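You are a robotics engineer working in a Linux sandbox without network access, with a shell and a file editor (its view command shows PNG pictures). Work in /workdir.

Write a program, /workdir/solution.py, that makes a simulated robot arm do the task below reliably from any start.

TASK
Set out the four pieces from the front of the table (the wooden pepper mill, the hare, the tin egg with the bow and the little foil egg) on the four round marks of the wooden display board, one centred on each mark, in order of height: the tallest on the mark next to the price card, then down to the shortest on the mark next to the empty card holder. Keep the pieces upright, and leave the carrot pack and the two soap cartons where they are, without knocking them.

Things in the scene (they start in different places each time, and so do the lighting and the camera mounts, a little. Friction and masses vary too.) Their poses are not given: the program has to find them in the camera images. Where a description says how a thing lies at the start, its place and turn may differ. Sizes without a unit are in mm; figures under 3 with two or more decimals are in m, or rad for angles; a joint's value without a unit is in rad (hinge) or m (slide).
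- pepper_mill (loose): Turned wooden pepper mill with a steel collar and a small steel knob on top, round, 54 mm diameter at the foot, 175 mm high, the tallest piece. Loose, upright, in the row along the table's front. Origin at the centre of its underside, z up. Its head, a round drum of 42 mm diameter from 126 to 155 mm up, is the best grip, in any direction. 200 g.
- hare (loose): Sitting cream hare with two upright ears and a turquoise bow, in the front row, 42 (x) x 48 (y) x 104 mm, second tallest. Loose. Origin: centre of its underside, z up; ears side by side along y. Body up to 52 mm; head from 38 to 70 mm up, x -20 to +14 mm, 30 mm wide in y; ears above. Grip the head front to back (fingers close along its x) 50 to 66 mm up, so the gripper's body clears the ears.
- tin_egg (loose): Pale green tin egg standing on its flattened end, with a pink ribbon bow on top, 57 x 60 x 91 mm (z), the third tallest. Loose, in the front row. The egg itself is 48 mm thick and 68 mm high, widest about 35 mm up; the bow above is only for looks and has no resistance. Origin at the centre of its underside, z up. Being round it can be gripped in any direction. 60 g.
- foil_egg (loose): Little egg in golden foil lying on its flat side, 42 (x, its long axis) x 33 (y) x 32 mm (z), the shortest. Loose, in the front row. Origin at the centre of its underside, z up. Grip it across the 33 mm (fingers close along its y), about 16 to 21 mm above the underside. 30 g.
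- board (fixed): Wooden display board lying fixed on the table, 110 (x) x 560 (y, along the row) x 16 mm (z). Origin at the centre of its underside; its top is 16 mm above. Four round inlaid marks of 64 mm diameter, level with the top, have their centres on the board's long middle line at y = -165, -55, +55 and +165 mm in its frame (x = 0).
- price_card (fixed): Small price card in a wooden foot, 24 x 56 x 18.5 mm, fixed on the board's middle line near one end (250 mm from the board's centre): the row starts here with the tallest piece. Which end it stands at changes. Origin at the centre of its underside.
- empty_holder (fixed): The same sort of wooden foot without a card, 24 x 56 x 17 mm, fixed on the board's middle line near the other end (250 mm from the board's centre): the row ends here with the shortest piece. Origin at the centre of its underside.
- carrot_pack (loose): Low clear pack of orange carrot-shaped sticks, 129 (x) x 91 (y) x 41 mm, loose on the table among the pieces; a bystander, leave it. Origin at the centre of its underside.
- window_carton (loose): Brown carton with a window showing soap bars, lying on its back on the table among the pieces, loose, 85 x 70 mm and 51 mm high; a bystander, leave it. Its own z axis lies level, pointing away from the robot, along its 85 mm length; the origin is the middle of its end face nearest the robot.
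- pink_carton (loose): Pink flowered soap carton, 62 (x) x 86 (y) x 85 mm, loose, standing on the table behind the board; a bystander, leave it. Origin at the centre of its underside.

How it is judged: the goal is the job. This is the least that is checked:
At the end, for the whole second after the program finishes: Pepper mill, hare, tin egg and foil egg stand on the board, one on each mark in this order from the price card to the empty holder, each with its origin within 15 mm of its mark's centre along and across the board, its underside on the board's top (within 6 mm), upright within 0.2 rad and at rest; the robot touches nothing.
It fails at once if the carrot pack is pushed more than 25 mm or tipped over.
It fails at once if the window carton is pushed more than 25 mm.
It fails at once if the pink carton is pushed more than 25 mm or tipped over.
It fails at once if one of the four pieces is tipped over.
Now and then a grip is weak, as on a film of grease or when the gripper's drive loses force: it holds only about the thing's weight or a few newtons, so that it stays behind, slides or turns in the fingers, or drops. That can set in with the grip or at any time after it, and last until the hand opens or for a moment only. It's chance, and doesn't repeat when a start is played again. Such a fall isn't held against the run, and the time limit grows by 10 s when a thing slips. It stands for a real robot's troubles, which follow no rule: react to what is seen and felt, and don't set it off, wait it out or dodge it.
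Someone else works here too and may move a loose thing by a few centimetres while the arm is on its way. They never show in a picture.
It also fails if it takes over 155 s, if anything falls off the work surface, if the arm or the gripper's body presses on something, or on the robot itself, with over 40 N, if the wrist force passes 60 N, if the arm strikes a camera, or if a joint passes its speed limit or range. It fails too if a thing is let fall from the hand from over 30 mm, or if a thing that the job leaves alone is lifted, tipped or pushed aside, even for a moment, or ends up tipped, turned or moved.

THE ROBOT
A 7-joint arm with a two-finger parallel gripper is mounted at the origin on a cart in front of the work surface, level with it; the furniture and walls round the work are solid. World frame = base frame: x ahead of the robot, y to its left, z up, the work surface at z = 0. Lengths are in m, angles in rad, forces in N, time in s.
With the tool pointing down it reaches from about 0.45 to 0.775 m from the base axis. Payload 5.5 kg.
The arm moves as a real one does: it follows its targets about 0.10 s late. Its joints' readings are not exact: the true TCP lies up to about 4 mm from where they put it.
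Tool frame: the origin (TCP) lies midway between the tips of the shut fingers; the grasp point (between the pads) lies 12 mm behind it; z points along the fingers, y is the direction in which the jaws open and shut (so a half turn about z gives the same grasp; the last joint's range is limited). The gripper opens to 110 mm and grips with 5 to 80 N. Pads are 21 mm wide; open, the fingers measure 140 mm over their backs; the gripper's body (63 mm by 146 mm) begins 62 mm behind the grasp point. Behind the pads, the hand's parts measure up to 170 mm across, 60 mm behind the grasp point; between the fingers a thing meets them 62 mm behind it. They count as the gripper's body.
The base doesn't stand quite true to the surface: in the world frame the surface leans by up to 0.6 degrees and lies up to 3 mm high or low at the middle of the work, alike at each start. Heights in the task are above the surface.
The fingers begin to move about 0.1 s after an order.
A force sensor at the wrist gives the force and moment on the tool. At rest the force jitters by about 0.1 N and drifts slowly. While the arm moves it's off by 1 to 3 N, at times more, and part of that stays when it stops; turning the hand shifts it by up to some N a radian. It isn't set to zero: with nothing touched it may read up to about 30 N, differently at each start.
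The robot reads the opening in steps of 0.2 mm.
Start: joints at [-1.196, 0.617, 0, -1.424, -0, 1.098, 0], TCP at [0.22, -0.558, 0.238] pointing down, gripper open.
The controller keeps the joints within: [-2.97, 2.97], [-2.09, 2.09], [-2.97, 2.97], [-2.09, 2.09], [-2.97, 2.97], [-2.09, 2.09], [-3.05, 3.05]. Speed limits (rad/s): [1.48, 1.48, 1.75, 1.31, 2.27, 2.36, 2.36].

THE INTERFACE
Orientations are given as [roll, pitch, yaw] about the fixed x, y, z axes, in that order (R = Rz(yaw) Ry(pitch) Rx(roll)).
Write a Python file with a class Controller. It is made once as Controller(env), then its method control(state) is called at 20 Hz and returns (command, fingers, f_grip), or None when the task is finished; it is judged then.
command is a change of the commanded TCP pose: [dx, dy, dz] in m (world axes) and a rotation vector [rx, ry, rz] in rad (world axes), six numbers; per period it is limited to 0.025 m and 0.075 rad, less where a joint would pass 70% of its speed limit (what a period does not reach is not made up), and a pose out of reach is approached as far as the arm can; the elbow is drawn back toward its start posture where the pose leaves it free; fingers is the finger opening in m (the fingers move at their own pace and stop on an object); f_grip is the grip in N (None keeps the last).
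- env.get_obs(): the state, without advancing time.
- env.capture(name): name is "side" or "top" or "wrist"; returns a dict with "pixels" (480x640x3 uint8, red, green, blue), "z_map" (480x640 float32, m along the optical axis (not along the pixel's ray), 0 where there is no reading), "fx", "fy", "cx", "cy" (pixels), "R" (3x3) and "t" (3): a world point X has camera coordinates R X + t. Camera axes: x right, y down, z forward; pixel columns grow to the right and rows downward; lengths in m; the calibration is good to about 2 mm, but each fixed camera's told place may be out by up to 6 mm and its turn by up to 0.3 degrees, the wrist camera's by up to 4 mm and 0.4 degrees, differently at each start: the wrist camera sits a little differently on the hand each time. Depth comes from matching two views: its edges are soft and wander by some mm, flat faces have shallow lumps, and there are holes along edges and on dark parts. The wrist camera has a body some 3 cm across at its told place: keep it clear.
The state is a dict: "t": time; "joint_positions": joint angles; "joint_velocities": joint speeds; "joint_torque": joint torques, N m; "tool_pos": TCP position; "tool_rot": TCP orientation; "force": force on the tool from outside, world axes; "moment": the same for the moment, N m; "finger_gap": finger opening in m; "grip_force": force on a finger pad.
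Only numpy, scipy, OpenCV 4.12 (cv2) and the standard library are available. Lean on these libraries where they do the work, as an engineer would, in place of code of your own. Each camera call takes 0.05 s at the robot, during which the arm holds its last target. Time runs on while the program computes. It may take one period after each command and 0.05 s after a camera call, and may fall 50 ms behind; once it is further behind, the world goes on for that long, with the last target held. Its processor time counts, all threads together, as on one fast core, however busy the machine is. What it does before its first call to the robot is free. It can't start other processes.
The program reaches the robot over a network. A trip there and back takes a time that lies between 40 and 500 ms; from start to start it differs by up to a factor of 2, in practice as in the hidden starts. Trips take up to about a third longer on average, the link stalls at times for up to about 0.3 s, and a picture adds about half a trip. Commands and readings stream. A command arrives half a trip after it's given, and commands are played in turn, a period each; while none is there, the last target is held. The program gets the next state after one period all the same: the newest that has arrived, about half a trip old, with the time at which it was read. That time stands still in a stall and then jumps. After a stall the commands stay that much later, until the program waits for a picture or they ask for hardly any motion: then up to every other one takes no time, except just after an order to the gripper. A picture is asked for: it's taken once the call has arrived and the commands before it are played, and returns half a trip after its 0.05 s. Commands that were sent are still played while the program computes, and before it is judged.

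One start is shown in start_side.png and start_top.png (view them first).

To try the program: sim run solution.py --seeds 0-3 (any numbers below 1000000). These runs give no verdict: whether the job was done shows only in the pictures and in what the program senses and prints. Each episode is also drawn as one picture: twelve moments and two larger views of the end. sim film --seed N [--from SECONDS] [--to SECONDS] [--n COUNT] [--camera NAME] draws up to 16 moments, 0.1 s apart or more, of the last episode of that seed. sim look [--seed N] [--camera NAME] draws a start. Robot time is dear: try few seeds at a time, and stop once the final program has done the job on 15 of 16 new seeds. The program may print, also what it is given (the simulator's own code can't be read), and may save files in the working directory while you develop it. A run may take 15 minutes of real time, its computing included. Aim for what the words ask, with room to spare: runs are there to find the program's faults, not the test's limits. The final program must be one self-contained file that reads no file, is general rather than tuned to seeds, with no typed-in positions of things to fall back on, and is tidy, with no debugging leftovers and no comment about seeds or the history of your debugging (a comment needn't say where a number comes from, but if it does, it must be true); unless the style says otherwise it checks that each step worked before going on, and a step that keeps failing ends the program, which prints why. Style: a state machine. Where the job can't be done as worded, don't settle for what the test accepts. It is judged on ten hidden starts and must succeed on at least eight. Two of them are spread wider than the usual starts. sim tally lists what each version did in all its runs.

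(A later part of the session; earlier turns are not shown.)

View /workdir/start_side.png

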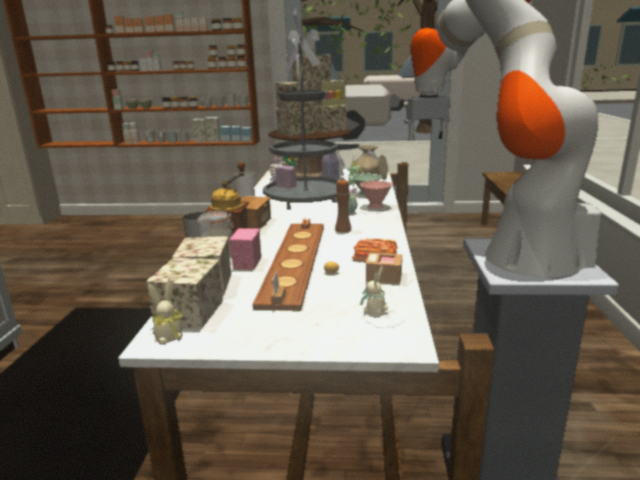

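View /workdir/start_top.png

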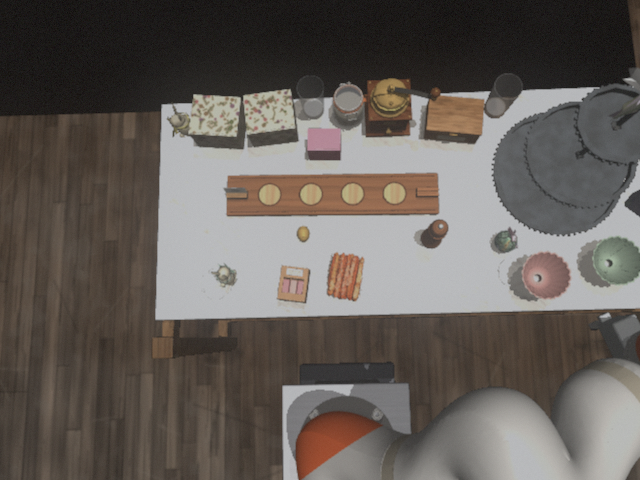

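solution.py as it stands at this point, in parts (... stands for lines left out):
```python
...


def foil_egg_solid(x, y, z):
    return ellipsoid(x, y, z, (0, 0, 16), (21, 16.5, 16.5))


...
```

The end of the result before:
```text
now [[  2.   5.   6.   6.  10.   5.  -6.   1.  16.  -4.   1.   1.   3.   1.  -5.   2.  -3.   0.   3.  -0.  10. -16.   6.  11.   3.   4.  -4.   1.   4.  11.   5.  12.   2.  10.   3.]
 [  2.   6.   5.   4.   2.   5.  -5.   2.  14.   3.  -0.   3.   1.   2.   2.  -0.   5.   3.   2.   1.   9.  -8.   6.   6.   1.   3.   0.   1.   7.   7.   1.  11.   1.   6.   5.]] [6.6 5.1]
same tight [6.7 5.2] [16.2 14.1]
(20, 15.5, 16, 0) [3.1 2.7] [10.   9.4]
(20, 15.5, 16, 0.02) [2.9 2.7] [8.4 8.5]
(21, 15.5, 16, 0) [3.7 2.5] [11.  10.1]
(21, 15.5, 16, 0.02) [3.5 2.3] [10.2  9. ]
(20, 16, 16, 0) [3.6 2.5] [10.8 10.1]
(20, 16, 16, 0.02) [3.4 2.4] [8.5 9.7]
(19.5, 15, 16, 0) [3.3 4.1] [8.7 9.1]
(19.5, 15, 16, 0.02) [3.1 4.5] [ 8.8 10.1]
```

```bash
cd /workdir; sed -i 's/(0, 0, 16), (21, 16.5, 16.5))/(0, 0, 16), (20, 15.5, 16))/' solution.py; sed -n 1,560p solution.py
```

```bash
cd /workdir; sed -n 560,880p solution.py
```

```bash
cd /workdir; sed -n '880,$p' solution.py; awk 'length>120{print FILENAME": "FNR}' solution.py
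```

```text
"""Set four pieces out on the marks of a display board, in order of height.

The controller is a state machine (see State). Each state is a generator that
yields one motion command per period and returns the next state.

The top camera gives the table's outline and the tall obstacles. Everything that
needs precision comes from the wrist camera, whose mounting error is measured
against the fingers. A hand pose is [x, y, z, yaw, pitch], with pitch 0 for the
tool pointing down. Units are m, rad, N and s.
"""
from collections import Counter
from dataclasses import dataclass, replace
from enum import Enum, auto

import cv2
import numpy as np
from scipy import ndimage, optimize, spatial
from scipy.spatial.transform import Rotation

PERIOD = 0.05
HOLD = np.zeros(6)
UP = np.array([0.0, 0.0, 1.0])

# Arm
SHOULDER_HEIGHT, UPPER_ARM, FOREARM, WRIST_TO_TCP = 0.36, 0.42, 0.40, 0.284
JOINT_SPEEDS = 0.55 * np.array([1.48, 1.48, 1.31, 2.36, 2.36])  # joints 1, 2, 4, 6, 7
ELBOW_RANGE, LAST_JOINT_RANGE = 2.07, 2.75
REACH = (0.425, 0.79)
TRAVEL_SPEED, CARRY_SPEED, VERTICAL_SPEED, NEAR_SPEED = 0.35, 0.14, 0.12, 0.04
ACCELERATION = 0.8
BUMP_FORCE, TOUCH_FORCE = 12.0, 1.5
STIFFNESS = 30000.0  # N/m, of the arm pressing down

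# Hand
FULL_OPENING, RELEASE_SPARE = 0.11, 0.024
GENTLE_FINGER_SPEED = 0.025
PAD_CENTRE, PAD_LENGTH = 0.012, 0.026  # behind the TCP
FINGER_HALF_WIDTH, FINGER_THICKNESS, FINGER_LENGTH = 0.0105, 0.015, 0.072

# Board, with the marks listed from the price card to the empty holder
BOARD_WIDTH, BOARD_LENGTH, BOARD_TOP = 0.11, 0.56, 0.016
MARK_OFFSETS = (0.165, 0.055, -0.055, -0.165)
RIM_RADIUS = 0.0303  # of the dark line round a mark
HOLDER_OFFSET = 0.25
CARD_HEIGHT = 0.056  # over the table, of the middle of the part that sticks out of its foot

PACK_LENGTH, PACK_WIDTH, PACK_HEIGHT = 0.129, 0.091, 0.041

# Viewpoints over the arm's working range: radius, bearing. The way back is used only if something is unclear.
SWEEP_OUT = [(0.58, angle) for angle in np.radians([-46, -25, -4, 17, 36])]
SWEEP_BACK = [(0.48, angle) for angle in np.radians([47, 26, 5, -16, -37, -55])]
SWEEP_HEIGHT = 0.32

TIGHT_MARGIN, WIDE_MARGIN = 0.012, 0.045  # the wide one allows for a thing having been moved
HEADROOM = 0.012
PLACE_TOLERANCE = 0.008
MAX_TRIES = 5


class Failure(Exception):
    """The job cannot go on; the message says why."""


# ---------------------------------------------------------------- geometry

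def wrap(angle):
    return (angle + np.pi) % (2 * np.pi) - np.pi


def heading(angle):
    return np.array([np.cos(angle), np.sin(angle)])


def bearing(point):
    return np.arctan2(point[1], point[0])


def distance(a, b):
    """Horizontal distance between points, or between rows of points and a point."""
    return np.linalg.norm(np.asarray(a)[..., :2] - np.asarray(b)[..., :2], axis=-1)


def tool_rotation(pose):
    return Rotation.from_euler("xyz", [np.pi, pose[4], pose[3]])


def at_height(pose, z):
    return np.array([pose[0], pose[1], z, pose[3], pose[4]])


def viewpoint(radius, angle):
    """A hand pose high over the table, with the wrist camera looking along the arm's sweep."""
    return np.array([*radius * heading(angle), SWEEP_HEIGHT, angle + np.pi / 2, 0])


def arm_joints(poses):
    """Approximate angles of joints 1, 2, 4, 6 and 7, the arm kept in one plane."""
    x, y, z, yaw, pitch = np.atleast_2d(poses).T
    lean = WRIST_TO_TCP * np.sin(pitch)
    x, y = x + lean * np.cos(yaw), y + lean * np.sin(yaw)
    out, up = np.hypot(x, y), z + WRIST_TO_TCP * np.cos(pitch) - SHOULDER_HEIGHT
    cosine = (out**2 + up**2 - UPPER_ARM**2 - FOREARM**2) / (2 * UPPER_ARM * FOREARM)
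    elbow = np.arccos(np.clip(cosine, -1, 1))
    shoulder = np.arctan2(out, up) - np.arctan2(FOREARM * np.sin(elbow), UPPER_ARM + FOREARM * np.cos(elbow))
    base = np.arctan2(y, x)
    return np.column_stack([base, shoulder, -elbow, np.pi - shoulder - elbow, base + np.pi - yaw])


def usable_yaws(point, first, step):
    """The yaws first + k * step that the last joint can take over a point."""
    middle = bearing(point) + np.pi
    low, high = (middle - LAST_JOINT_RANGE - first) / step, (middle + LAST_JOINT_RANGE - first) / step
    return first + step * np.arange(np.ceil(low), np.floor(high) + 1)


def timed_path(waypoints, speed):
    """One pose per period along the waypoints, eased and within the speed limits."""
    legs = [np.linspace(a, b, 2 + int(distance(a, b) / 0.01 + abs(b[2] - a[2]) / 0.01))[1:]
            for a, b in zip(waypoints[:-1], waypoints[1:])]
    path = np.vstack([waypoints[0]] + legs)
    steps = np.diff(path, axis=0)
    lengths = np.linalg.norm(steps[:, :3], axis=1)
    speed = min(speed, np.sqrt(ACCELERATION * lengths.sum()) + 0.005)
    joint_times = (np.abs(np.diff(arm_joints(path), axis=0)) / JOINT_SPEEDS).max(axis=1)
    turn_times = np.hypot(steps[:, 3] / 1.3, steps[:, 4] / 0.5)
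    clock = np.r_[0, np.cumsum(np.max([lengths / speed, joint_times, turn_times], axis=0) + 1e-6)]
    ease = max(speed / ACCELERATION, min(turn_times.sum(), 0.3))
    ease = max(3, int(np.ceil(ease / PERIOD)))
    ticks = np.arange(2 - ease, np.ceil(clock[-1] / PERIOD) + ease) * PERIOD
    return np.column_stack([np.convolve(np.interp(ticks, clock, column), np.ones(ease) / ease, "valid")
                            for column in path.T])


# ---------------------------------------------------------------- the pieces

class Shape:
    """Signed distance field of a solid given as a test on x, y, z in mm."""
    CORNER = np.array([-45.0, -45.0, -15.0])

    def __init__(self, inside, height):
        self.height = height
        x, y, z = np.ogrid[-45:46, -45:46, -15:int(height * 1000) + 16]
        solid = inside(x, y, z) & (z >= 0)
        field = np.where(solid, 0.5 - ndimage.distance_transform_edt(solid),
                         ndimage.distance_transform_edt(~solid) - 0.5)
        self.field = ndimage.gaussian_filter(field, 0.8) / 1000

    def distances(self, points):
        return ndimage.map_coordinates(self.field, (points * 1000 - self.CORNER).T, order=1, mode="nearest")


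def ellipsoid(x, y, z, centre, radii):
    return sum(((v - c) / r) ** 2 for v, c, r in zip((x, y, z), centre, radii)) <= 1


def mill_solid(x, y, z):
    heights = [0, 15, 40, 70, 90, 112, 122, 126, 153, 161, 165, 166, 172, 176]
    radii = [27, 26, 18, 15, 17, 22, 21, 20, 20, 15, 7, 6, 6, 2]
    return np.hypot(x, y) <= np.interp(z, heights, radii, right=-1)


def hare_solid(x, y, z):
    body = ellipsoid(x, y, z, (0, 0, 24), (20, 21, 30))
    head = ellipsoid(x, y, z, (-3, 0, 56), (17, 15, 16))
    ears = ellipsoid(x - 0.15 * (z - 86), np.abs(y) - 0.3 * (z - 86), z, (6, 11, 86), (3, 6, 18))
    return body | head | ears


def tin_egg_solid(x, y, z):
    """Without the bow."""
    return ellipsoid(x, y, z, (0, 0, 34), (26, 26, 36))


def foil_egg_solid(x, y, z):
    return ellipsoid(x, y, z, (0, 0, 16), (20, 15.5, 16))


@dataclass(eq=False)
class Piece:
    name: str
    mark: int
    height: float
    radius: float               # of everything that belongs to it, seen from above
    shape: Shape
    tint: tuple                 # shares of red and green in its white-balanced colour
    search_level: float         # it is looked for in what rises above this height
    top_range: tuple            # where its highest visible point may lie
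    grip_point: tuple           # in its own frame
    grip_width: float
    grip_force: float
    grip_yaw: float = None      # the hand's best yaw in its frame; None when it is round
    yaw_slack: float = np.pi    # how far from that the hand may be turned for room
    cross_width: float = None   # at right angles to the best grip
    position: np.ndarray = None  # of its origin, as last seen
    yaw: float = 0.0

    def world_grip_point(self):
        return self.position + Rotation.from_euler("z", self.yaw).apply(self.grip_point)

    def has_tint(self, tints):
        red, green = np.transpose(tints)
        return (np.abs(red - self.tint[0]) < 0.07) & (np.abs(green - self.tint[1]) < 0.025) \
            & ((green > red + 0.01) == (self.tint[1] > self.tint[0]))

    def skew(self, hand_yaw):
        """The angle between a grip and the best one."""
        if self.grip_yaw is None:
            return 0 * hand_yaw
        return np.abs(wrap(2 * (hand_yaw - self.yaw - self.grip_yaw))) / 2

    def width(self, hand_yaw):
        skew = self.skew(hand_yaw)
        return np.hypot(self.grip_width * np.cos(skew), (self.cross_width or self.grip_width) * np.sin(skew))


def make_pieces():
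    """Shortest first: then the hand never has to work beside a taller piece on the board."""
    return [
        Piece("foil egg", 3, 0.032, 0.021, Shape(foil_egg_solid, 0.032), (0.44, 0.365),
              0.008, (0.027, 0.040), (0, 0, 0.019), 0.032, 10.0, 0.0, np.pi, 0.042),
        Piece("tin egg", 2, 0.091, 0.033, Shape(tin_egg_solid, 0.070), (0.315, 0.36),
              0.057, (0.066, 0.100), (0, 0, 0.035), 0.048, 12.0),
        Piece("hare", 1, 0.104, 0.028, Shape(hare_solid, 0.104), (0.355, 0.343),
              0.057, (0.066, 0.112), (-0.003, 0, 0.057), 0.034, 12.0, np.pi / 2, 0.4, 0.040),
        Piece("pepper mill", 0, 0.175, 0.027, Shape(mill_solid, 0.175), (0.45, 0.323),
              0.120, (0.160, 0.185), (0, 0, 0.139), 0.042, 14.0),
    ]


def hover_pose(piece, grasp):
    return at_height(grasp, piece.position[2] + max(piece.height + 0.015, 0.07))


@dataclass
class Hold:
    """How a piece sits in the hand, in the tool frame.

    A spot is [x, y, z] of the piece's origin in the world, and the hand's yaw.
    """
    origin: np.ndarray
    turn: Rotation
    gap: float
    opening: float              # to which the fingers have room to open
    points: np.ndarray = None   # what the wrist camera sees of it

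    def pitch(self):
        """The hand's pitch that makes the piece upright."""
        x, _, z = self.turn.apply(UP)
        return -np.arctan2(x, -z)

    def spot(self, pose):
        return np.r_[pose[:3] + tool_rotation(pose).apply(self.origin), pose[3]]

    def hand_poses(self, spots):
        """The hand poses that have the piece upright at these spots."""
        angles = np.column_stack([np.full(len(spots), np.pi), np.full(len(spots), self.pitch()), spots[:, 3]])
        tcps = spots[:, :3] - Rotation.from_euler("xyz", angles).apply(self.origin)
        return np.column_stack([tcps, spots[:, 3], angles[:, 1]])


# ---------------------------------------------------------------- perception

class View:
    """One picture as a point cloud, without the false points along depth edges."""

    def __init__(self, shot, shift=np.zeros(3), stride=2):
        self.pixels, self.rotation, self.stride = shot["pixels"], shot["R"], stride
        self.eye = shift - shot["R"].T @ shot["t"]
        self.focal, self.centre = np.array([shot["fx"], shot["fy"]]), np.array([shot["cx"], shot["cy"]])
        self.depth = cv2.medianBlur(shot["z_map"], 3)
        step = cv2.morphologyEx(self.depth, cv2.MORPH_GRADIENT, np.ones((3, 3), np.uint8))
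        valid = (self.depth > 0) & (step < 0.002 + 0.011 * self.depth)
        v, u = np.nonzero(valid[::stride, ::stride])
        self.uv = np.column_stack([u, v]) * stride
        z = self.depth[v * stride, u * stride, None]
        self.points = np.hstack([(self.uv - self.centre) / self.focal * z, z]) @ self.rotation + self.eye
        self.colours = self.pixels[v * stride, u * stride].astype(float)
        self.plane = None

    def project(self, points):
        local = (points - self.eye) @ self.rotation.T
        return local[:, :2] / np.maximum(local[:, 2:], 1e-3) * self.focal + self.centre, local[:, 2]

    def keep(self, chosen):
        self.points, self.colours, self.uv = self.points[chosen], self.colours[chosen], self.uv[chosen]

    def drop_with_fringe(self, unwanted):
        """Leave out some points, those beside them in the picture, and stray specks close to the camera."""
        u, v = (self.uv // self.stride).T
        dropped, kept = np.zeros((2, *self.depth[::self.stride, ::self.stride].shape), np.uint8)
        dropped[v, u], kept[v, u] = unwanted, 1
        kept[cv2.dilate(dropped, np.ones((7, 7), np.uint8)) > 0] = 0
        _, labels, stats, _ = cv2.connectedComponentsWithStats(kept)
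        speck = (stats[labels[v, u], cv2.CC_STAT_AREA] < 15) & (self.depth[self.uv[:, 1], self.uv[:, 0]] < 0.15)
        self.keep((labels[v, u] > 0) & ~speck)

    def table_z(self, points):
        return np.asarray(points)[..., :2] @ self.plane[:2] + self.plane[2]

    def fit_table(self, prior, bands, board=None):
        """Fit the table's plane, staying near a prior where little of it is in sight."""
        points = self.points[::7]
        z = points[:, 2] - (board.support(points) if board else 0)
        rows = np.column_stack([points[:, :2], np.ones(len(points))])
        self.plane = prior
        for band in bands:
            near = np.abs(rows @ self.plane - z) < band
            normal = rows[near].T @ rows[near] + 0.5 * np.eye(3)
            self.plane = prior + np.linalg.solve(normal, rows[near].T @ (z[near] - rows[near] @ prior))

    def cloud(self, white):
        """Points as (x, y, height over the table), and their shares of red and green."""
        points = self.points - np.outer(self.table_z(self.points), UP)
        raised = points[:, 2] > 0.006
        colours = self.colours[raised] / white + 1e-3
        return points[raised], (colours / colours.sum(axis=1, keepdims=True))[:, :2]

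    def table_colour(self):
        return np.median(self.colours[np.abs(self.points[:, 2] - self.table_z(self.points)) < 0.003], axis=0)

    def sees_past(self, points):
        """Which of some remembered points this picture shows to be gone."""
        uv, depth = self.project(points + np.outer(self.table_z(points), UP))
        nearest = cv2.erode(self.depth, np.ones((3, 3), np.uint8))
        u, v = np.rint(uv).astype(int).T
        inside = (u >= 0) & (u < nearest.shape[1]) & (v >= 0) & (v < nearest.shape[0]) & (depth > 0.05)
        gone = np.zeros(len(points), bool)
        gone[inside] = nearest[v[inside], u[inside]] > depth[inside] + 0.006
        return gone


def wrist_camera_error(view, tcp, rotation, gap):
    """How far the wrist camera misplaces things, in the tool frame, judged by the open fingers."""
    x, y, z = rotation.inv().apply(view.points - tcp).T
    brightness = view.colours.max(axis=1)
    errors = []
    for side in (1, -1):
        inner_face = (np.abs(side * y - gap / 2) < 0.008) & (np.abs(x) < 0.005)
        pad = inner_face & (np.abs(z + PAD_CENTRE + 0.002) < 0.006)
        bar = inner_face & (np.abs(z + 0.040) < 0.005)
        if min(pad.sum(), bar.sum()) < 20:
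            raise Failure("the wrist camera does not see the fingers")
        pad_y = np.median(y[pad])
        front = (np.abs(side * (y - pad_y) - 0.007) < 0.003) & (np.abs(z + 0.03) < 0.02) & (np.abs(x + 0.01) < 0.008)
        dark = brightness < (np.median(brightness[pad]) + np.median(brightness[bar])) / 2
        pad_end = np.percentile(z[inner_face & dark & (np.abs(z + 0.02) < 0.02)], 5)
        errors.append([np.median(x[front]) + 0.010, pad_y, pad_end + PAD_LENGTH])
    return np.clip(np.mean(errors, axis=0), -0.005, 0.005)


def clusters(points, cell, thin=0):
    """Index arrays of the groups of points that touch when seen from above.

    Parts narrower than `thin` cells are left out.
    """
    if len(points) == 0:
        return []
    i, j = ((points[:, :2] - points[:, :2].min(axis=0)) / cell).astype(int).T + 1 + thin
    grid = np.zeros((i.max() + 2 + thin, j.max() + 2 + thin), np.uint8)
    grid[i, j] = 1
    grid = cv2.morphologyEx(grid, cv2.MORPH_CLOSE, np.ones((3, 3), np.uint8))
    if thin:
        grid = cv2.morphologyEx(grid, cv2.MORPH_OPEN, np.ones((thin, thin), np.uint8))
    labels = cv2.connectedComponents(grid)[1][i, j]
    return [np.flatnonzero(labels == k) for k in np.flatnonzero(np.bincount(labels) >= 20) if k]


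def bounding_box(points):
    """Centre, short side, long side and direction of the long side of the smallest rectangle."""
    centre, (a, b), angle = cv2.minAreaRect(points[:, :2].astype(np.float32))
    return np.array(centre), min(a, b), max(a, b), np.radians(angle) + (np.pi / 2 if b > a else 0)


def long_axis(points):
    return bearing(np.linalg.eigh(np.cov(points[:, :2].T))[1][:, 1])


def sample(points, count):
    return points[::max(1, len(points) // count)]


class Board:
    """The board's pose, its axis pointing to the price card, and its marks."""

    def __init__(self, points):
        level = points[np.abs(points[:, 2] - BOARD_TOP) < 0.003]
        for group in clusters(level, 0.003, thin=5):
            self.centre, width, length, angle = bounding_box(level[group])
            if abs(width - BOARD_WIDTH) < 0.02 and abs(length - BOARD_LENGTH) < 0.025:
                break
        else:
            raise Failure("the board was not found")
        self.axis = heading(angle)
        cards = points[self.near_holder(points) & (np.abs(points[:, 2] - CARD_HEIGHT) < 0.016)]
        ends = np.sign(self.local(cards)[0])
        if len(ends) < 25 or abs(ends.mean()) < 0.7:
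            raise Failure("could not tell which end of the board has the price card")
        self.axis *= np.sign(ends.mean())
        self.marks = [self.centre + offset * self.axis for offset in MARK_OFFSETS]
        self.forget_mark_ranges()

    def forget_mark_ranges(self):
        """Let the next view relocate the marks, from however far it is taken."""
        self.mark_ranges = [np.inf] * len(self.marks)

    def local(self, points):
        relative = np.asarray(points)[..., :2] - self.centre
        return relative @ self.axis, relative @ [-self.axis[1], self.axis[0]]

    def edge_distance(self, points):
        """Distance from the board's outline, negative inside it."""
        along, across = self.local(points)
        return np.maximum(np.abs(along) - BOARD_LENGTH / 2, np.abs(across) - BOARD_WIDTH / 2)

    def support(self, points, margin=0.0):
        return BOARD_TOP * (self.edge_distance(points) < margin)

    def near_holder(self, points):
        along, across = self.local(points)
        return (np.abs(np.abs(along) - HOLDER_OFFSET) < 0.036) & (np.abs(across) < 0.026)

    def refine_marks(self, view):
        """Locate each mark by its dark rim, if this view is the nearest clear one so far."""
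        half, rim = 50, RIM_RADIUS * 1000
        v, u = np.mgrid[-half:half + 1, -half:half + 1]
        radius = np.hypot(u, v)[10:-10, 10:-10]
        ring = np.exp(-((radius - rim) / 3) ** 2) / 2 - np.exp(-((radius - rim) / 1.5) ** 2)
        grey = np.log(cv2.cvtColor(view.pixels, cv2.COLOR_RGB2GRAY).astype(np.float32) + 5)
        for k, offset in enumerate(MARK_OFFSETS):
            guess = self.centre + offset * self.axis
            spot = np.r_[guess, view.table_z(guess) + BOARD_TOP]
            reach = np.linalg.norm(spot - view.eye)
            if reach > self.mark_ranges[k]:
                continue
            uv, depth = view.project(spot + np.column_stack([u.ravel(), v.ravel(), 0 * u.ravel()]) / 1000)
            uv = uv.reshape(*u.shape, 2).astype(np.float32)
            patch = cv2.remap(grey, uv, None, cv2.INTER_LINEAR)
            hidden = cv2.remap(view.depth, uv, None, cv2.INTER_NEAREST) < depth.reshape(u.shape) - 0.005
            hidden = cv2.dilate(hidden.astype(np.uint8), np.ones((5, 5), np.uint8))
            patch = np.clip(patch - cv2.GaussianBlur(patch, (0, 0), 2.5), -0.2, 0.2) * (hidden == 0)
            _, score, _, best = cv2.minMaxLoc(cv2.matchTemplate(patch, ring.astype(np.float32), cv2.TM_CCOEFF_NORMED))
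            if score > 0.4:
                self.marks[k], self.mark_ranges[k] = guess + (np.array(best) - 10) / 1000, reach


def fit_upright(piece, points):
    """Fit the piece's shape, standing on z = 0, to points. Returns x, y, yaw and the share that fits."""
    centre = points[points[:, 2] > piece.search_level, :2].mean(axis=0)
    top = points[points[:, 2] > 0.74 * piece.height]
    if piece.grip_yaw is None:
        yaws = [0.0]
    elif len(top) > 60:
        # The top of a piece that is not round is longest across the direction in which it is gripped.
        yaws = long_axis(top) - piece.grip_yaw + np.array([0, np.pi])
    else:
        yaws = np.arange(6) * np.pi / 3
    points = sample(points[points[:, 2] < piece.shape.height + 0.002], 400)

    def misfit(pose):
        local = Rotation.from_euler("z", -pose[2]).apply(points - [pose[0], pose[1], 0])
        return piece.shape.distances(local)

    fits = [optimize.least_squares(misfit, [*centre, yaw], loss="cauchy", f_scale=0.0015, x_scale=[0.01, 0.01, 0.5],
                                   gtol=None, ftol=1e-3, max_nfev=20) for yaw in yaws]
    best = min(fits, key=lambda fit: fit.cost)
    return best.x, np.mean(np.abs(best.fun) < 0.003)


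def find_upright(piece, points, tints, board, plausible):
    """Look for the piece standing at a plausible place on the table or the board. Returns x, y, yaw, or None."""
    height = points[:, 2] - board.support(points, margin=0.004)
    usable = (height > 0.008) & ~board.near_holder(points)
    points, tints, height = points[usable], tints[usable], height[usable]
    above = np.flatnonzero(height > piece.search_level)
    longest, groups = 2 * piece.radius + 0.015, []
    for group in (above[part] for part in clusters(points[above], 0.003)):
        if bounding_box(points[group])[2] < longest:
            groups.append(group)
        else:  # it may have merged with a neighbour
            tinted = group[piece.has_tint(tints[group])]
            groups += [tinted[part] for part in clusters(points[tinted], 0.003)]
    best, best_share = None, 0.6
    for group in groups:
        centre, width, length, _ = bounding_box(points[group])
        if not (width > 0.015 and length < longest and plausible(centre)):
            continue
        own = distance(points, centre) < piece.radius + 0.002
        body = points[own] - board.support(centre) * UP
        if len(body) < 40 or not piece.top_range[0] < np.sort(body[:, 2])[-4] < piece.top_range[1]:
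            continue
        if not piece.has_tint(np.median(tints[own], axis=0)):
            continue
        pose, share = fit_upright(piece, body)
        crown = (distance(body, pose) < 0.012) & (body[:, 2] > piece.search_level)
        if share > best_share and crown.sum() >= 8:
            best, best_share = pose, share
    return best


def refit_hold(piece, hold, points):
    """Where the piece has slid and turned to between the pads, or None if the points don't show it.

    The points are matched to the earlier ones and, where new surface shows, to the piece's shape.
    """
    if len(points) < 50:
        return None
    if np.percentile(spatial.cKDTree(points).query(sample(hold.points, 400))[0], 92) < 0.0015:
        return hold
    earlier, probes = spatial.cKDTree(hold.points), sample(points, 250)
    pivot = np.array([0, 0, -PAD_CENTRE])

    def motion(slip):
        turn = Rotation.from_euler("y", slip[2])
        return turn, pivot - turn.apply(pivot) + [slip[0], 0, slip[1]]

    def misfit(slip, probes):
        turn, shift = motion(slip)
        back = turn.inv().apply(probes - shift)
        off_shape = np.abs(piece.shape.distances(hold.turn.inv().apply(back - hold.origin)))
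        return np.minimum(earlier.query(back)[0], off_shape + 0.001)

    def cost(slip):
        return np.log1p((misfit(slip, probes) / 0.002) ** 2).mean() + 0.05 * abs(slip[2]) + 5 * abs(slip[0])

    guesses = sorted(([0, drop, angle] for drop in np.arange(-0.015, 0.025, 0.003)
                      for angle in np.arange(-0.8, 0.81, 0.1)), key=cost)
    fits = [optimize.minimize(cost, guess, method="Nelder-Mead", options={
        "initial_simplex": guess + np.vstack([np.zeros(3), np.diag([0.002, 0.002, 0.06])]), "maxfev": 70})
        for guess in guesses[:3]]
    slip = min(fits, key=lambda fit: fit.fun).x
    matched = misfit(slip, points) < 0.004
    if matched.sum() < max(0.5 * len(points), 0.25 * len(hold.points)):
        return None
    turn, shift = motion(slip)
    return replace(hold, origin=turn.apply(hold.origin) + shift, turn=turn * hold.turn, points=points[matched])


def carrot_pack_lid(points):
    """Points covering the lid of the carrot pack's clear box, of which depth shows only the carrots."""
    level = points[np.abs(points[:, 2] - 0.036) < 0.009]
    for group in clusters(level, 0.003, thin=5):
        _, width, length, angle = bounding_box(level[group])
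        if not (0.06 < width < 0.13 and 0.09 < length < 0.16):
            continue
        carrots = level[group]

        def roughness(direction):
            lane = np.rint(carrots[:, :2] @ heading(direction + np.pi / 2) / 0.003).astype(int)
            lane -= lane.min()
            means = np.bincount(lane, carrots[:, 2]) / np.maximum(np.bincount(lane), 1)
            return np.var(carrots[:, 2] - means[lane])

        angle = min(angle + np.linspace(-0.3, 0.3, 21), key=roughness)  # the carrots lie along the box
        axes = np.array([heading(angle), heading(angle + np.pi / 2)])
        local = carrots[:, :2] @ axes.T
        middle = (local.min(axis=0) + local.max(axis=0)) / 2
        half = np.maximum([PACK_LENGTH, PACK_WIDTH], np.ptp(local, axis=0)) / 2 + 0.002
        grid = np.stack(np.meshgrid(np.linspace(-1, 1, 60), np.linspace(-1, 1, 44)), axis=-1).reshape(-1, 2)
        return np.column_stack([(middle + grid * half) @ axes, np.full(len(grid), PACK_HEIGHT + 0.001)])
    return None
```

```text
    return None


# ---------------------------------------------------------------- clearance

def hand_boxes(opening, pitch=0.0):
    """The hand as upright boxes: centre x, y, half sizes x, y, corner radius, underside over the TCP."""
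    finger_y = (opening + FINGER_THICKNESS) / 2
    parts = [(0, side * finger_y, FINGER_HALF_WIDTH, FINGER_THICKNESS / 2, 0, low, high)
             for side in (1, -1) for low, high in ((0, 0.03), (0.03, FINGER_LENGTH))]
    parts += [(0, 0, 0.032, 0.085, 0, FINGER_LENGTH, 0.15),        # body
              (-0.065, 0.0125, 0.035, 0.02, 0, 0.115, 0.155),      # camera
              (0, 0, 0, 0, 0.085, 0.155, 0.33)]                    # wrist
    x, y, half_x, half_y, radius, low, high = np.array(parts).T
    middle, half_z = (low + high) / 2, (high - low) / 2
    sine, cosine = np.sin(pitch), np.cos(pitch)
    underside = middle * cosine - x * sine - half_z * cosine - (half_x + radius) * abs(sine)
    return np.column_stack([x * cosine + middle * sine, y, half_x * cosine + half_z * abs(sine),
                            half_y, radius, underside])


def loaded_hand_boxes(piece, hold, opening):
    """The hand and the upright piece in it."""
    x, y, z = tool_rotation([0, 0, 0, 0, hold.pitch()]).apply(hold.origin)
    return np.vstack([hand_boxes(opening, hold.pitch()), [x, -y, 0, 0, piece.radius, z]])


class Obstacles:
    """What stands on the table, as columns reaching up to the highest point seen."""

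    def __init__(self, points, plane, cell):
        keys = np.rint(points[:, :2] / cell).astype(np.int64) @ [100000, 1]
        order = np.lexsort((-points[:, 2], keys))
        _, first, count = np.unique(keys[order], return_index=True, return_counts=True)
        tops = points[order[first[count > 1]]]
        tops[:, 2] += tops[:, :2] @ plane[:2] + plane[2]
        self.tops = tops.astype(np.float32)

    @staticmethod
    def gaps(tops, poses, boxes):
        """For each box in turn: its horizontal distance to each column, and the TCP height that just clears it."""
        low, high = poses[:, :2].min(axis=0) - 0.35, poses[:, :2].max(axis=0) + 0.35
        tops = tops[((tops[:, :2] > low) & (tops[:, :2] < high)).all(axis=1)]
        x, y, _, yaw, _ = poses.astype(np.float32).T[:, :, None]
        dx, dy = tops[:, 0] - x, tops[:, 1] - y
        along, across = dx * np.cos(yaw) + dy * np.sin(yaw), dx * np.sin(yaw) - dy * np.cos(yaw)
        for centre_x, centre_y, half_x, half_y, radius, underside in boxes.astype(np.float32):
            clear_z = tops[:, 2] - underside
            tall = clear_z > poses[:, 2].min() - 0.04
            out_x = np.maximum(np.abs(along[:, tall] - centre_x) - half_x, 0)
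            out_y = np.maximum(np.abs(across[:, tall] - centre_y) - half_y, 0)
            yield np.sqrt(out_x * out_x + out_y * out_y) - radius, clear_z[tall]

    def clearance(self, poses, boxes, ground):
        """The room left at each pose and on the way straight down to it, up to 40 mm, the ground not counted."""
        raised = self.tops[self.tops[:, 2] > ground + 0.006]
        return np.min([np.hypot(np.maximum(gap, 0), np.maximum(poses[:, 2:3] - clear_z, 0)).min(axis=1, initial=0.04)
                       for gap, clear_z in self.gaps(raised, poses, boxes)], axis=0)

    def lowest(self, poses, boxes, margin):
        """Each pose's own height, or more where needed to pass over all within the margin."""
        margin = np.reshape(margin, (-1, 1))
        floor = np.max([np.where(gap < margin, clear_z, -1).max(axis=1, initial=-1)
                        for gap, clear_z in self.gaps(self.tops, poses, boxes)], axis=0)
        return np.maximum(poses[:, 2], floor + HEADROOM)


class Scene:
    """All that the cameras have shown so far."""

    def __init__(self, top_view, hand_position):
        top_view.keep(top_view.points[:, 2] > -0.05)
        arm = heading(bearing(hand_position))
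        top_view.keep(top_view.points[:, :2] @ [-arm[1], arm[0]] > 0.17)
        top_view.fit_table(np.zeros(3), (0.025, 0.012, 0.008))
        heights = top_view.points[:, 2] - top_view.table_z(top_view.points)
        flat = top_view.points[np.abs(heights) < 0.025]
        groups = clusters(flat, 0.006, thin=12)
        if not groups:
            raise Failure("the table was not found")
        self.outline = spatial.ConvexHull(flat[max(groups, key=len), :2]).equations
        self.plane = np.zeros(3)
        self.board = None
        self.pack_lid = np.zeros((0, 3))
        tall = top_view.points[heights > 0.19]
        self.points = tall[self.edge_distance(tall) < 0.05]

    def edge_distance(self, points):
        """Distance from the table's outline, negative inside it."""
        return (points[..., :2] @ self.outline[:, :2].T + self.outline[:, 2]).max(axis=-1)

    def table_z(self, points):
        return np.asarray(points)[..., :2] @ self.plane[:2] + self.plane[2]

    def update(self, view, points):
        merged = np.vstack([points, self.points[~view.sees_past(self.points)]])
        keys = np.rint(merged / 0.003).astype(np.int64) @ [10**10, 10**5, 1]
        self.points = merged[np.unique(keys, return_index=True)[1]]

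    def outside(self, piece):
        """Which points are not part of the piece."""
        on_board = self.points[:, 2] < self.board.support(self.points, 0.004) + 0.005
        return on_board | (distance(self.points, piece.position) > piece.radius + 0.007)

    def forget(self, piece):
        self.points = self.points[self.outside(piece)]

    def solids(self, without=None):
        """The points seen, less those of one piece, and the unseen lid of the carrot pack."""
        lid = carrot_pack_lid(self.points)
        if lid is not None:
            self.pack_lid = lid
        return np.vstack([self.points[self.outside(without)] if without else self.points, self.pack_lid])

    def obstacles(self, without=None):
        return Obstacles(self.solids(without), self.plane, 0.005)

    def route_obstacles(self, standing):
        """All obstacles, and the loose ones alone. Standing pieces count at full height, thin tips included."""
        disc = np.stack(np.meshgrid(*2 * [np.linspace(-1, 1, 15)]), axis=-1).reshape(-1, 2)
        disc = np.column_stack([disc, np.zeros(len(disc))])[np.hypot(*disc.T) <= 1]
        points = np.vstack([self.solids()] + [
            disc * (piece.radius - 0.005) + [*piece.position[:2], self.board.support(piece.position) + piece.height]
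            for piece in standing])
        loose = (points[:, 2] > BOARD_TOP + 0.006) & ~self.board.near_holder(points)
        return Obstacles(points, self.plane, 0.007), Obstacles(points[loose], self.plane, 0.007)


# ---------------------------------------------------------------- state machine

class State(Enum):
    SURVEY = auto()     # map the table; find the board and the pieces
    CHOOSE = auto()     # pick the next piece to move
    APPROACH = auto()   # hover over it until a fresh picture agrees with the plan
    GRIP = auto()       # go down, look once more, close
    LIFT = auto()       # lift a little and see that it came along
    CARRY = auto()      # take it to above its mark
    RESCUE = auto()     # the grip is failing: go to the nearest free spot
    SET_DOWN = auto()   # lower it until it touches
    RELEASE = auto()    # open, rise, see where it stands
    SEARCH = auto()     # look for a piece afresh, from higher up
    INSPECT = auto()    # look over the whole row
    DONE = auto()
    FAILED = auto()


class Controller:
    def __init__(self, env):
        self.env = env
        self.pieces = make_pieces()
        self.handlers = {
            State.SURVEY: self.survey, State.CHOOSE: self.choose, State.APPROACH: self.approach,
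            State.GRIP: self.grip, State.LIFT: self.lift, State.CARRY: self.carry,
            State.RESCUE: self.rescue, State.SET_DOWN: self.set_down, State.RELEASE: self.release,
            State.SEARCH: self.search, State.INSPECT: self.inspect,
        }
        self.obs = None
        self.pose = None                    # the commanded hand pose
        self.opening, self.force = FULL_OPENING, None
        self.camera_error = self.white = self.scene = self.view = None
        self.piece = None                   # the piece being moved
        self.grasp = None                   # the hand pose planned for gripping it
        self.hold = None
        self.route = None                   # the spots along which it is carried
        self.target = None                  # the spot where it is to be set down
        self.tries = Counter()
        self.picture_times = []
        self.state, self.steps = State.SURVEY, self.survey()

    def control(self, state):
        self.obs = state
        while self.state not in (State.DONE, State.FAILED):
            try:
                return next(self.steps), self.opening, self.force
            except StopIteration as finished:
                self.enter(finished.value)
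            except Failure as failure:
                self.say(f"giving up in {self.state.name}: {failure}")
                self.enter(State.FAILED)
        return None

    def enter(self, state):
        self.state = state
        self.steps = self.handlers[state]() if state in self.handlers else None

    def say(self, text):
        print(f"{self.obs['t']:6.1f} s  {text}")

    def setback(self, reason):
        """Count a failed step against the current piece; too many end the program."""
        self.say(f"{self.piece.name}: {reason}")
        self.tries[self.piece.name] += 1
        if self.tries[self.piece.name] > MAX_TRIES:
            raise Failure(f"the {self.piece.name} keeps failing, last because {reason}")

    # ---- states

    def survey(self):
        self.pose = self.measured_pose()
        self.scene = Scene(View(self.env.capture("top")), self.pose[:3])
        self.camera_error = wrist_camera_error(View(self.env.capture("wrist"), stride=1), self.pose[:3],
                                               tool_rotation(self.pose), self.obs["finger_gap"])
        views, clouds = [], []
        for stop in SWEEP_OUT + SWEEP_BACK:
            yield from self.move([viewpoint(*stop)])
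            clouds.append(self.look())
            views.append(self.view)
            if len(views) < len(SWEEP_OUT):
                continue
            try:
                self.recognise(views, clouds)
                return State.CHOOSE
            except Failure as failure:
                unclear = failure
        raise unclear

    def choose(self):
        yield from ()
        waiting = [piece for piece in self.pieces if self.off_mark(piece) > PLACE_TOLERANCE]
        if not waiting:
            return State.INSPECT
        waiting = [piece for piece in waiting if self.mark_is_free(piece)]
        if not waiting:
            raise Failure("the pieces stand on each other's marks")
        rooms = [self.plan_grasp(piece)[2] for piece in waiting]
        roomy = [piece for piece, room in zip(waiting, rooms) if room > 0.008]
        self.piece = roomy[0] if roomy else waiting[int(np.argmax(rooms))]
        return State.APPROACH

    def approach(self):
        piece = self.piece
        planned = self.plan_grasp(piece)
        for attempt in range(6):
            self.grasp, self.opening, _ = planned
            hover = hover_pose(piece, self.grasp)
            # Until the spot has been seen afresh, leave room for things to have been moved.
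            yield from self.travel(hover, TIGHT_MARGIN if attempt else WIDE_MARGIN)
            if not self.locate(piece, self.look(), within=0.1):
                self.setback("it is not where it was last seen")
                return State.SEARCH
            planned = grasp, opening, room = self.plan_grasp(piece)
            if room < 0.002:
                self.setback("there is no room for the fingers")
                return State.SEARCH
            if distance(grasp, self.pose) < 0.006 and abs(grasp[3] - self.pose[3]) < 0.15 \
                    and self.pose[2] < hover[2] + 0.03:
                self.grasp, self.opening = grasp, opening
                return State.GRIP
        self.setback("the hand could not be lined up over it")
        return State.CHOOSE

    def grip(self):
        piece, hover_z, opening = self.piece, self.pose[2], self.opening
        yield from self.set_fingers(opening)
        arrived = yield from self.move([at_height(self.grasp, hover_z), self.grasp], VERTICAL_SPEED, self.bumped())
        if not (arrived and self.locate(piece, self.look(), within=0.03)
                and distance(piece.world_grip_point(), self.pose) < 0.005):
            self.setback("it is not between the fingers")
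            yield from self.move([at_height(self.pose, hover_z)], VERTICAL_SPEED)
            return State.APPROACH
        yield from self.close_fingers(piece.width(self.pose[3]), piece.grip_force)
        gap = self.obs["finger_gap"]
        to_tool = tool_rotation(self.pose).inv()
        origin = to_tool.apply(piece.position - self.pose[:3])
        origin[1] -= to_tool.apply(piece.world_grip_point() - self.pose[:3])[1]  # the fingers centre it
        self.hold = Hold(origin, to_tool * Rotation.from_euler("z", piece.yaw), gap,
                         min(opening, piece.width(self.pose[3]) + RELEASE_SPARE))
        points = self.look_in_hand()
        own = np.hypot(*self.hold.turn.inv().apply(points - origin).T[:2]) < piece.radius + 0.005
        self.hold.points = points[own]
        if abs(gap - piece.width(self.pose[3])) > 0.01 or len(self.hold.points) < 50:
            self.setback(f"the fingers closed to {gap * 1000:.0f} mm")
            return State.RELEASE
        if self.slipping():
            self.setback("the grip is weak")
            return State.RELEASE
        self.scene.forget(piece)
        return State.LIFT

    def lift(self):
        self.target = self.hold.spot(self.pose)
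        yield from self.move([at_height(self.pose, self.pose[2] + HEADROOM)], NEAR_SPEED, self.slipping)
        slip = self.check_hold()
        if slip is None:
            self.setback("it stayed behind")
            return State.RELEASE
        if slip > 0.003 or self.slipping():
            self.setback("it slid when lifted")
            return State.SET_DOWN
        return State.CARRY

    def carry(self):
        self.route = self.plan_carry()
        if self.route is None:
            self.setback("there is no room at its mark")
            return State.SET_DOWN
        bumped = self.bumped()
        arrived = yield from self.move(self.hold.hand_poses(self.route), CARRY_SPEED,
                                       lambda: self.slipping() or bumped())
        slip = self.check_hold()
        if slip is None:
            self.setback("it fell from the hand")
            return State.RELEASE
        if not arrived:
            self.setback("the grip faltered on the way")
            return State.RESCUE
        if 0.004 < slip < np.inf:
            self.setback("it shifted in the hand on the way")
            return State.CARRY
        self.aim_at(self.scene.board.marks[self.piece.mark])  # as just seen from close by
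        return State.SET_DOWN

    def rescue(self):
        path = self.plan_rescue()
        yield from self.move(self.hold.hand_poses(path), CARRY_SPEED / 2)
        if self.check_hold() is None:
            self.setback("it fell from the hand")
            return State.RELEASE
        self.aim_at(path[-1])
        return State.SET_DOWN
```

```text

    def set_down(self):
        rest = self.hold.hand_poses(self.target[None])[0]
        near = at_height(rest, rest[2] + 0.001)
        swing_z = max(self.pose[2], near[2] + min(0.008, 0.03 * abs(rest[4] - self.pose[4])))
        free = self.obs["force"][2]
        yield from self.move([at_height(self.pose, swing_z), at_height(rest, swing_z), near],
                             NEAR_SPEED, self.bumped(6.0))
        # The arm is stiff and its readings come late, so feel for the surface in small steps.
        while True:
            pressure = (yield from self.steady_force())[2] - free
            if pressure > TOUCH_FORCE or self.pose[2] < rest[2] - 0.0015:
                break
            lower = at_height(self.pose, min(self.pose[2] - 0.0004, near[2]))
            yield from self.move([lower], NEAR_SPEED, self.bumped(6.0))
        if pressure > TOUCH_FORCE:
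            yield from self.move([at_height(self.pose, self.pose[2] + (pressure - 1) / STIFFNESS)], NEAR_SPEED)
        elif 0.003 < (self.check_hold() or 0) < np.inf:
            self.setback("it moved in the fingers and does not touch down")
            return State.SET_DOWN
        return State.RELEASE

    def release(self):
        piece = self.piece
        piece.position = self.hold.spot(self.pose)[:3]
        delivered = self.off_mark(piece) < PLACE_TOLERANCE
        self.opening = self.obs["finger_gap"] - 0.001
        yield from self.ease_fingers(self.opening + 0.006)
        yield from self.set_fingers(self.hold.opening)
        self.hold = None
        top = self.scene.table_z(self.pose) + self.scene.board.support(self.pose) + piece.height
        clear = at_height(self.pose, max(top + 0.025, self.pose[2] + 0.03))
        yield from self.move([clear], VERTICAL_SPEED)
        yield from self.move([[*clear[:4], 0]])
        if not self.locate(piece, self.look(), within=0.1):
            return State.SEARCH
        if self.off_mark(piece) < PLACE_TOLERANCE:
            self.say(f"{piece.name}: stands {self.off_mark(piece) * 1000:.1f} mm from the centre of its mark")
        elif delivered:
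            self.setback("it did not stay on its mark")
        return State.CHOOSE

    def search(self):
        self.opening = FULL_OPENING
        last_seen = self.piece.position
        for stop in [(np.clip(np.hypot(*last_seen[:2]), 0.46, 0.7), bearing(last_seen))] + SWEEP_OUT:
            yield from self.travel(viewpoint(*stop))
            if self.locate(self.piece, self.look()):
                return State.CHOOSE
        raise Failure(f"the {self.piece.name} is nowhere to be seen standing")

    def inspect(self):
        self.opening = FULL_OPENING
        board = self.scene.board
        yaws = usable_yaws(board.centre, bearing(board.axis) + np.pi / 2, np.pi)
        yaw = yaws[np.argmin(np.abs(yaws - self.pose[3]))]
        yield from self.travel([*board.centre + 0.03 * heading(yaw), SWEEP_HEIGHT, yaw, 0])
        board.forget_mark_ranges()
        cloud = self.look()
        doubtful = [piece for piece in self.pieces
                    if not self.locate(piece, cloud, within=0.1) or self.off_mark(piece) > PLACE_TOLERANCE]
        for self.piece in doubtful:
            yield from self.travel(hover_pose(self.piece, self.plan_grasp(self.piece)[0]))
            if not self.locate(self.piece, self.look(), within=0.1):
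                self.setback("it is missing from the row")
                return State.SEARCH
            if self.off_mark(self.piece) > PLACE_TOLERANCE:
                self.setback("it is off its mark")
                return State.CHOOSE
        self.say("done: " + ", ".join(f"{p.name} {self.off_mark(p) * 1000:.1f} mm off" for p in self.pieces))
        return State.DONE

    # ---- sensing

    @property
    def round_trip(self):
        """The network's delay there and back; a picture takes about one and a half of these."""
        return np.median(self.picture_times) / 1.5

    def measured_pose(self):
        x, y, z = self.obs["tool_pos"]
        _, pitch, yaw = self.obs["tool_rot"]
        expected = arm_joints([x, y, z, 0, 0])[0, 4] - self.obs["joint_positions"][6]
        return np.array([x, y, z, expected + wrap(yaw - expected), pitch])

    def take_view(self):
        """Take a wrist picture, without the hand. Returns its points in the tool frame too."""
        rotation = tool_rotation(self.pose)
        asked, shot = self.env.get_obs()["t"], self.env.capture("wrist")
        self.picture_times.append(self.env.get_obs()["t"] - asked)
        view = self.view = View(shot, -rotation.apply(self.camera_error))
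        x, y, z = ((view.points - self.pose[:3]) @ rotation.as_matrix()).T
        half_gap = self.obs["finger_gap"] / 2
        fingers = (np.abs(y) > half_gap - 0.002) & (np.abs(y) < half_gap + FINGER_THICKNESS + 0.002) \
            & (np.abs(x) < FINGER_HALF_WIDTH + 0.003) & (z < 0.002)
        finger_roots = (np.abs(y) > half_gap) & (np.abs(x) < 0.025) & (z < -0.05)
        body = (np.abs(x) < 0.04) & (z < -FINGER_LENGTH + 0.004)
        view.drop_with_fringe(fingers | finger_roots | body)
        view.keep((view.points[:, 2] > -0.03) & (self.scene.edge_distance(view.points) < 0.02))
        view.fit_table(self.scene.plane, (0.009, 0.005, 0.002), self.scene.board)
        if self.scene.board:
            self.scene.board.refine_marks(view)
        return (view.points - self.pose[:3]) @ rotation.as_matrix()

    def look(self):
        """Take a wrist picture and bring the scene up to date. Returns the picture's cloud."""
        self.take_view()
        if self.white is None:
            self.white = self.view.table_colour()
        points, tints = self.view.cloud(self.white)
        self.scene.update(self.view, points)
        return points, tints

    def look_in_hand(self):
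        """What the wrist camera sees of the held piece, in the tool frame."""
        local = self.take_view()
        points = self.view.points
        height = points[:, 2] - self.view.table_z(points) - self.scene.board.support(points, 0.005)
        reach = max(self.piece.grip_point[2], self.piece.height - self.piece.grip_point[2]) + 0.02
        near = np.hypot(local[:, 0], local[:, 2] + PAD_CENTRE) < reach
        return local[near & (np.abs(local[:, 1]) < self.piece.radius + 0.003) & (height > 0.006)]

    def check_hold(self):
        """Measure how the piece sits in the hand now.

        Returns how far it has moved, infinity if that cannot be told, or None if it is gone.
        """
        before, points, gap = self.hold, self.look_in_hand(), self.obs["finger_gap"]
        if gap < 0.6 * self.piece.grip_width:
            return None
        after = refit_hold(self.piece, before, points)
        if after is None and abs(gap - before.gap) > 0.004:
            return None
        if after is None:
            self.say(f"{self.piece.name}: felt in the hand but not recognised there")
            return np.inf
        self.hold = replace(after, gap=gap)
        return np.linalg.norm(after.origin - before.origin)

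    def aim_at(self, point):
        self.target = np.r_[point[:2], self.view.table_z(point) + self.scene.board.support(point), self.pose[3]]

    def recognise(self, views, clouds):
        """Find the board and all pieces in the survey's pictures together."""
        self.scene.plane = np.mean([view.plane for view in views], axis=0)
        points, tints = (np.vstack(part) for part in zip(*clouds))
        self.scene.board = Board(points)
        for view in views:
            self.scene.board.refine_marks(view)
        for piece in self.pieces:
            piece.position = None
            if not self.locate(piece, (points, tints)):
                raise Failure(f"the {piece.name} was not found standing within reach")

    def locate(self, piece, cloud, within=np.inf):
        """Update the piece's pose from a cloud, looking no further than `within` from where it was."""

        def plausible(point):
            return np.hypot(*point) < REACH[1] + 0.02 and self.scene.edge_distance(point) < 0.01 \
                and (piece.position is None or distance(point, piece.position) < within)

        found = find_upright(piece, *cloud, self.scene.board, plausible)
        if found is None:
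            return False
        surface = self.scene if piece.position is None else self.view
        piece.position = np.r_[found[:2], surface.table_z(found) + self.scene.board.support(found)]
        piece.yaw = found[2]
        return True

    def off_mark(self, piece):
        return distance(piece.position, self.scene.board.marks[piece.mark])

    def mark_is_free(self, piece):
        mark = self.scene.board.marks[piece.mark]
        return all(distance(other.position, mark) > piece.radius + other.radius + 0.015
                   for other in self.pieces if other is not piece)

    def slipping(self):
        return abs(self.obs["finger_gap"] - self.hold.gap) > 0.001 or self.obs["grip_force"] < 0.5 * self.force

    def steady_force(self):
        """Wait for the last command to take effect, and average the wrist force."""
        yield from self.wait(self.round_trip + 0.1)
        readings = []
        for _ in range(2):
            readings.append(self.obs["force"])
            yield HOLD
        return np.mean(readings, axis=0)

    def bumped(self, limit=BUMP_FORCE):
        """A test for the wrist force having changed by more than the limit from what it is now."""
        start = np.array(self.obs["force"])
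        return lambda: np.linalg.norm(self.obs["force"] - start) > limit

    # ---- planning

    def plan_grasp(self, piece):
        """The hand pose and finger opening with good room and little turning, and that room."""
        point = piece.world_grip_point()
        best_yaw = self.pose[3] if piece.grip_yaw is None else piece.yaw + piece.grip_yaw
        yaws = usable_yaws(point, best_yaw, np.radians(10))
        yaws = yaws[piece.skew(yaws) < piece.yaw_slack]
        for pitch in (0, -0.15):  # close to the base, the hand has to lean away from it
            poses = np.array([[*point, yaw, pitch] for yaw in yaws])
            poses[:, :3] += [tool_rotation(pose).apply([0, 0, PAD_CENTRE]) for pose in poses]
            reachable = np.abs(arm_joints(poses)[:, 2]) < ELBOW_RANGE
            if reachable.any():
                break
        else:
            raise Failure(f"the {piece.name} is out of reach")
        poses, yaws = poses[reachable], yaws[reachable]
        turns = np.abs(yaws - self.pose[3])
        effort = 0.012 * piece.skew(yaws) + 0.0015 * turns + 0.0015 * (turns > 0.15)
        obstacles, options = self.scene.obstacles(without=piece), []
        for opening in piece.grip_width + np.array([0.034, 0.026, 0.020, 0.014]):
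            beside_piece = (opening - piece.width(yaws)) / 2
            beside_hand = obstacles.clearance(poses, hand_boxes(opening, pitch), piece.position[2])
            rooms = np.minimum(beside_piece, beside_hand)
            scores = np.minimum(rooms, 0.015) + 0.2 * beside_hand - effort - (rooms < 0.004) * 0.03
            best = np.argmax(scores)
            options.append((scores[best], poses[best], opening, rooms[best]))
        return max(options, key=lambda option: option[0])[1:]

    def plan_carry(self):
        """A curved route to just above the mark, or None if the hand has no room there.

        It keeps the piece low, going round things rather than over them, so that a fall does little harm.
        """
        piece, hold, scene = self.piece, self.hold, self.scene
        everything, loose = scene.route_obstacles([other for other in self.pieces if other is not piece])
        mark, start = scene.board.marks[piece.mark], hold.spot(self.pose)
        ends = np.array([[*mark, scene.table_z(mark) + BOARD_TOP, yaw] for yaw in usable_yaws(mark, start[3], 0.2)])
        rooms = everything.clearance(hold.hand_poses(ends), hand_boxes(hold.opening, hold.pitch()), ends[0, 2])
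        if rooms.max() < 0.004:
            return None
        end = ends[np.argmax(np.minimum(rooms, 0.035) - 0.003 * np.abs(ends[:, 3] - start[3]) - (rooms < 0.004))]
        boxes, length = loaded_hand_boxes(piece, hold, hold.gap), distance(start, end)
        sideways = np.r_[heading(bearing(end - start) + np.pi / 2), 0, 0]

        def curve(bends, spacing):
            sweep = length + np.abs(bends).sum() / 2 + 0.05 * abs(end[3] - start[3])
            u = np.linspace(0, 1, 4 + int(sweep / spacing))[:, None]
            route = start + u * (end - start) + 3 * u * (1 - u) * ((1 - u) * bends[0] + u * bends[1]) * sideways
            route[:, 2] = end[2] + HEADROOM
            return route

        def rise(route, obstacles):
            poses = hold.hand_poses(route)
            from_ends = np.minimum(distance(route, start), distance(route, end))
            margin = np.minimum(TIGHT_MARGIN + from_ends / 2, WIDE_MARGIN) if obstacles is loose else TIGHT_MARGIN
            return obstacles.lowest(poses, boxes, margin) - poses[:, 2]

        def cost(bends):
            route = curve(bends, 0.02)
            radii = np.linalg.norm(route[:, :2], axis=1)
            astray = np.maximum(REACH[0] - radii, 0) + np.maximum(radii - REACH[1], 0)
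            twist = np.abs(arm_joints(hold.hand_poses(route))[:, 4]).max()
            if astray.max() > max(astray[0], astray[-1]) + 0.001 or twist > LAST_JOINT_RANGE + 0.15:
                return np.inf
            hazards = 60 * rise(route, loose) + 3 * (scene.edge_distance(route) > -0.06) \
                + scene.board.near_holder(route)
            return distance(route[1:], route[:-1]).sum() * (1 + hazards.mean())

        bends = np.array([0, 1, -1, 2, -2, 3, -3]) * min(0.09, 0.4 * length)
        route = curve(min(([a, b] for a in bends for b in bends), key=cost), 0.005)
        floor = route[:, 2] + np.maximum(rise(route, everything), rise(route, loose))
        along = np.r_[0, np.cumsum(distance(route[1:], route[:-1]))]
        route[:, 2] = (floor - np.maximum(np.abs(along - along[:, None]) - 0.015, 0)).max(axis=1)
        return np.vstack([route, end + [0, 0, HEADROOM, 0]])

    def plan_rescue(self):
        """The part of the route that leads to the nearest spot where the piece can stand."""
        hold, scene = self.hold, self.scene
        spots = self.route.copy()
        spots[:, 2] = scene.table_z(spots) + scene.board.support(spots)
        boxes, obstacles = loaded_hand_boxes(self.piece, hold, hold.opening), scene.obstacles()
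        free = np.array([obstacles.clearance(pose[None], boxes, spot[2])[0] > 0.008
                         for pose, spot in zip(hold.hand_poses(spots), spots)])
        free &= (np.abs(scene.board.edge_distance(spots)) > 0.03) & (scene.edge_distance(spots) < -0.03)
        free[[0, -1]] = True
        here = np.argmin(distance(self.route, self.pose))
        there = min(np.flatnonzero(free), key=lambda k: abs(k - here))
        path = self.route[np.linspace(here, there, abs(there - here) + 1).round().astype(int)]
        return np.vstack([path, spots[there] + [0, 0, HEADROOM, 0]])

    # ---- motion

    def move(self, waypoints, speed=TRAVEL_SPEED, stop=None):
        """Follow the waypoints and wait for the arm. Returns False if `stop` fired on the way."""
        arrived, start_force = True, np.array(self.obs["force"])
        for pose in timed_path(np.vstack([self.pose, waypoints]), speed):
            if stop and stop():
                arrived = False
                break
            turn = (tool_rotation(pose) * tool_rotation(self.pose).inv()).as_rotvec()
            shift, self.pose = pose[:3] - self.pose[:3], pose
            yield np.r_[shift, turn]
        for _ in range(int(2.0 / PERIOD)):
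            error = np.abs(self.measured_pose() - self.pose)
            pressing = np.linalg.norm(self.obs["force"] - start_force) > BUMP_FORCE
            if (error[:3].max() < 0.0005 and error[3:].max() < 0.003) or pressing:
                return arrived
            yield HOLD
        self.pose = self.measured_pose()  # the robot did not take all of the commands
        return arrived

    def wait(self, duration):
        end = self.obs["t"] + duration
        while self.obs["t"] < end:
            yield HOLD

    def travel(self, goal, margin=WIDE_MARGIN):
        """Take the empty hand over whatever is in the way to a pose, or as low above it as the margin allows."""
        count = 2 + int(distance(self.pose, goal) / 0.015 + abs(goal[3] - self.pose[3]) / 0.15)
        line = np.linspace(self.pose, goal, count)
        radii = np.linalg.norm(line[:, :2], axis=1, keepdims=True)
        line[:, :2] *= np.maximum(radii, min(REACH[0], radii[0, 0], radii[-1, 0])) / radii
        line[:, 2] = min(self.pose[2], goal[2])
        boxes = np.vstack([hand_boxes(self.obs["finger_gap"]), hand_boxes(self.opening)])
        floor = self.scene.route_obstacles(self.pieces)[0].lowest(line, boxes, margin)
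        end = at_height(goal, max(floor[-1], goal[2]))
        cruise = floor.max()
        line[:, 2] = np.linspace(max(cruise, self.pose[2]), max(cruise, end[2]), count)
        for leg in (line[:1], line[1:], end[None]):
            if np.abs(leg - self.pose).max() > 1e-4 and not (yield from self.move(leg, stop=self.bumped())):
                raise Failure("the hand ran into something")

    def set_fingers(self, opening):
        self.opening = opening
        for _ in range(int(3.0 / PERIOD)):
            if abs(self.obs["finger_gap"] - opening) < 0.002:
                return
            yield HOLD
        raise Failure("the fingers do not move as told")

    def ease_fingers(self, opening):
        steps = 1 + int(abs(opening - self.opening) / GENTLE_FINGER_SPEED / PERIOD)
        for self.opening in np.linspace(self.opening, opening, steps + 1)[1:]:
            yield HOLD

    def close_fingers(self, width, force):
        """Close gently on a piece of this width, and wait until the fingers have stopped."""
        self.opening, self.force = min(self.opening, width + 0.010), force
        yield from self.wait(0.15)
        yield from self.ease_fingers(width - 0.004)
        self.opening = 0.0
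        yield from self.wait(self.round_trip + 0.1)
        gap = np.inf
        while abs(self.obs["finger_gap"] - gap) > 0.0003:
            gap = self.obs["finger_gap"]
            yield from self.wait(0.12)
```

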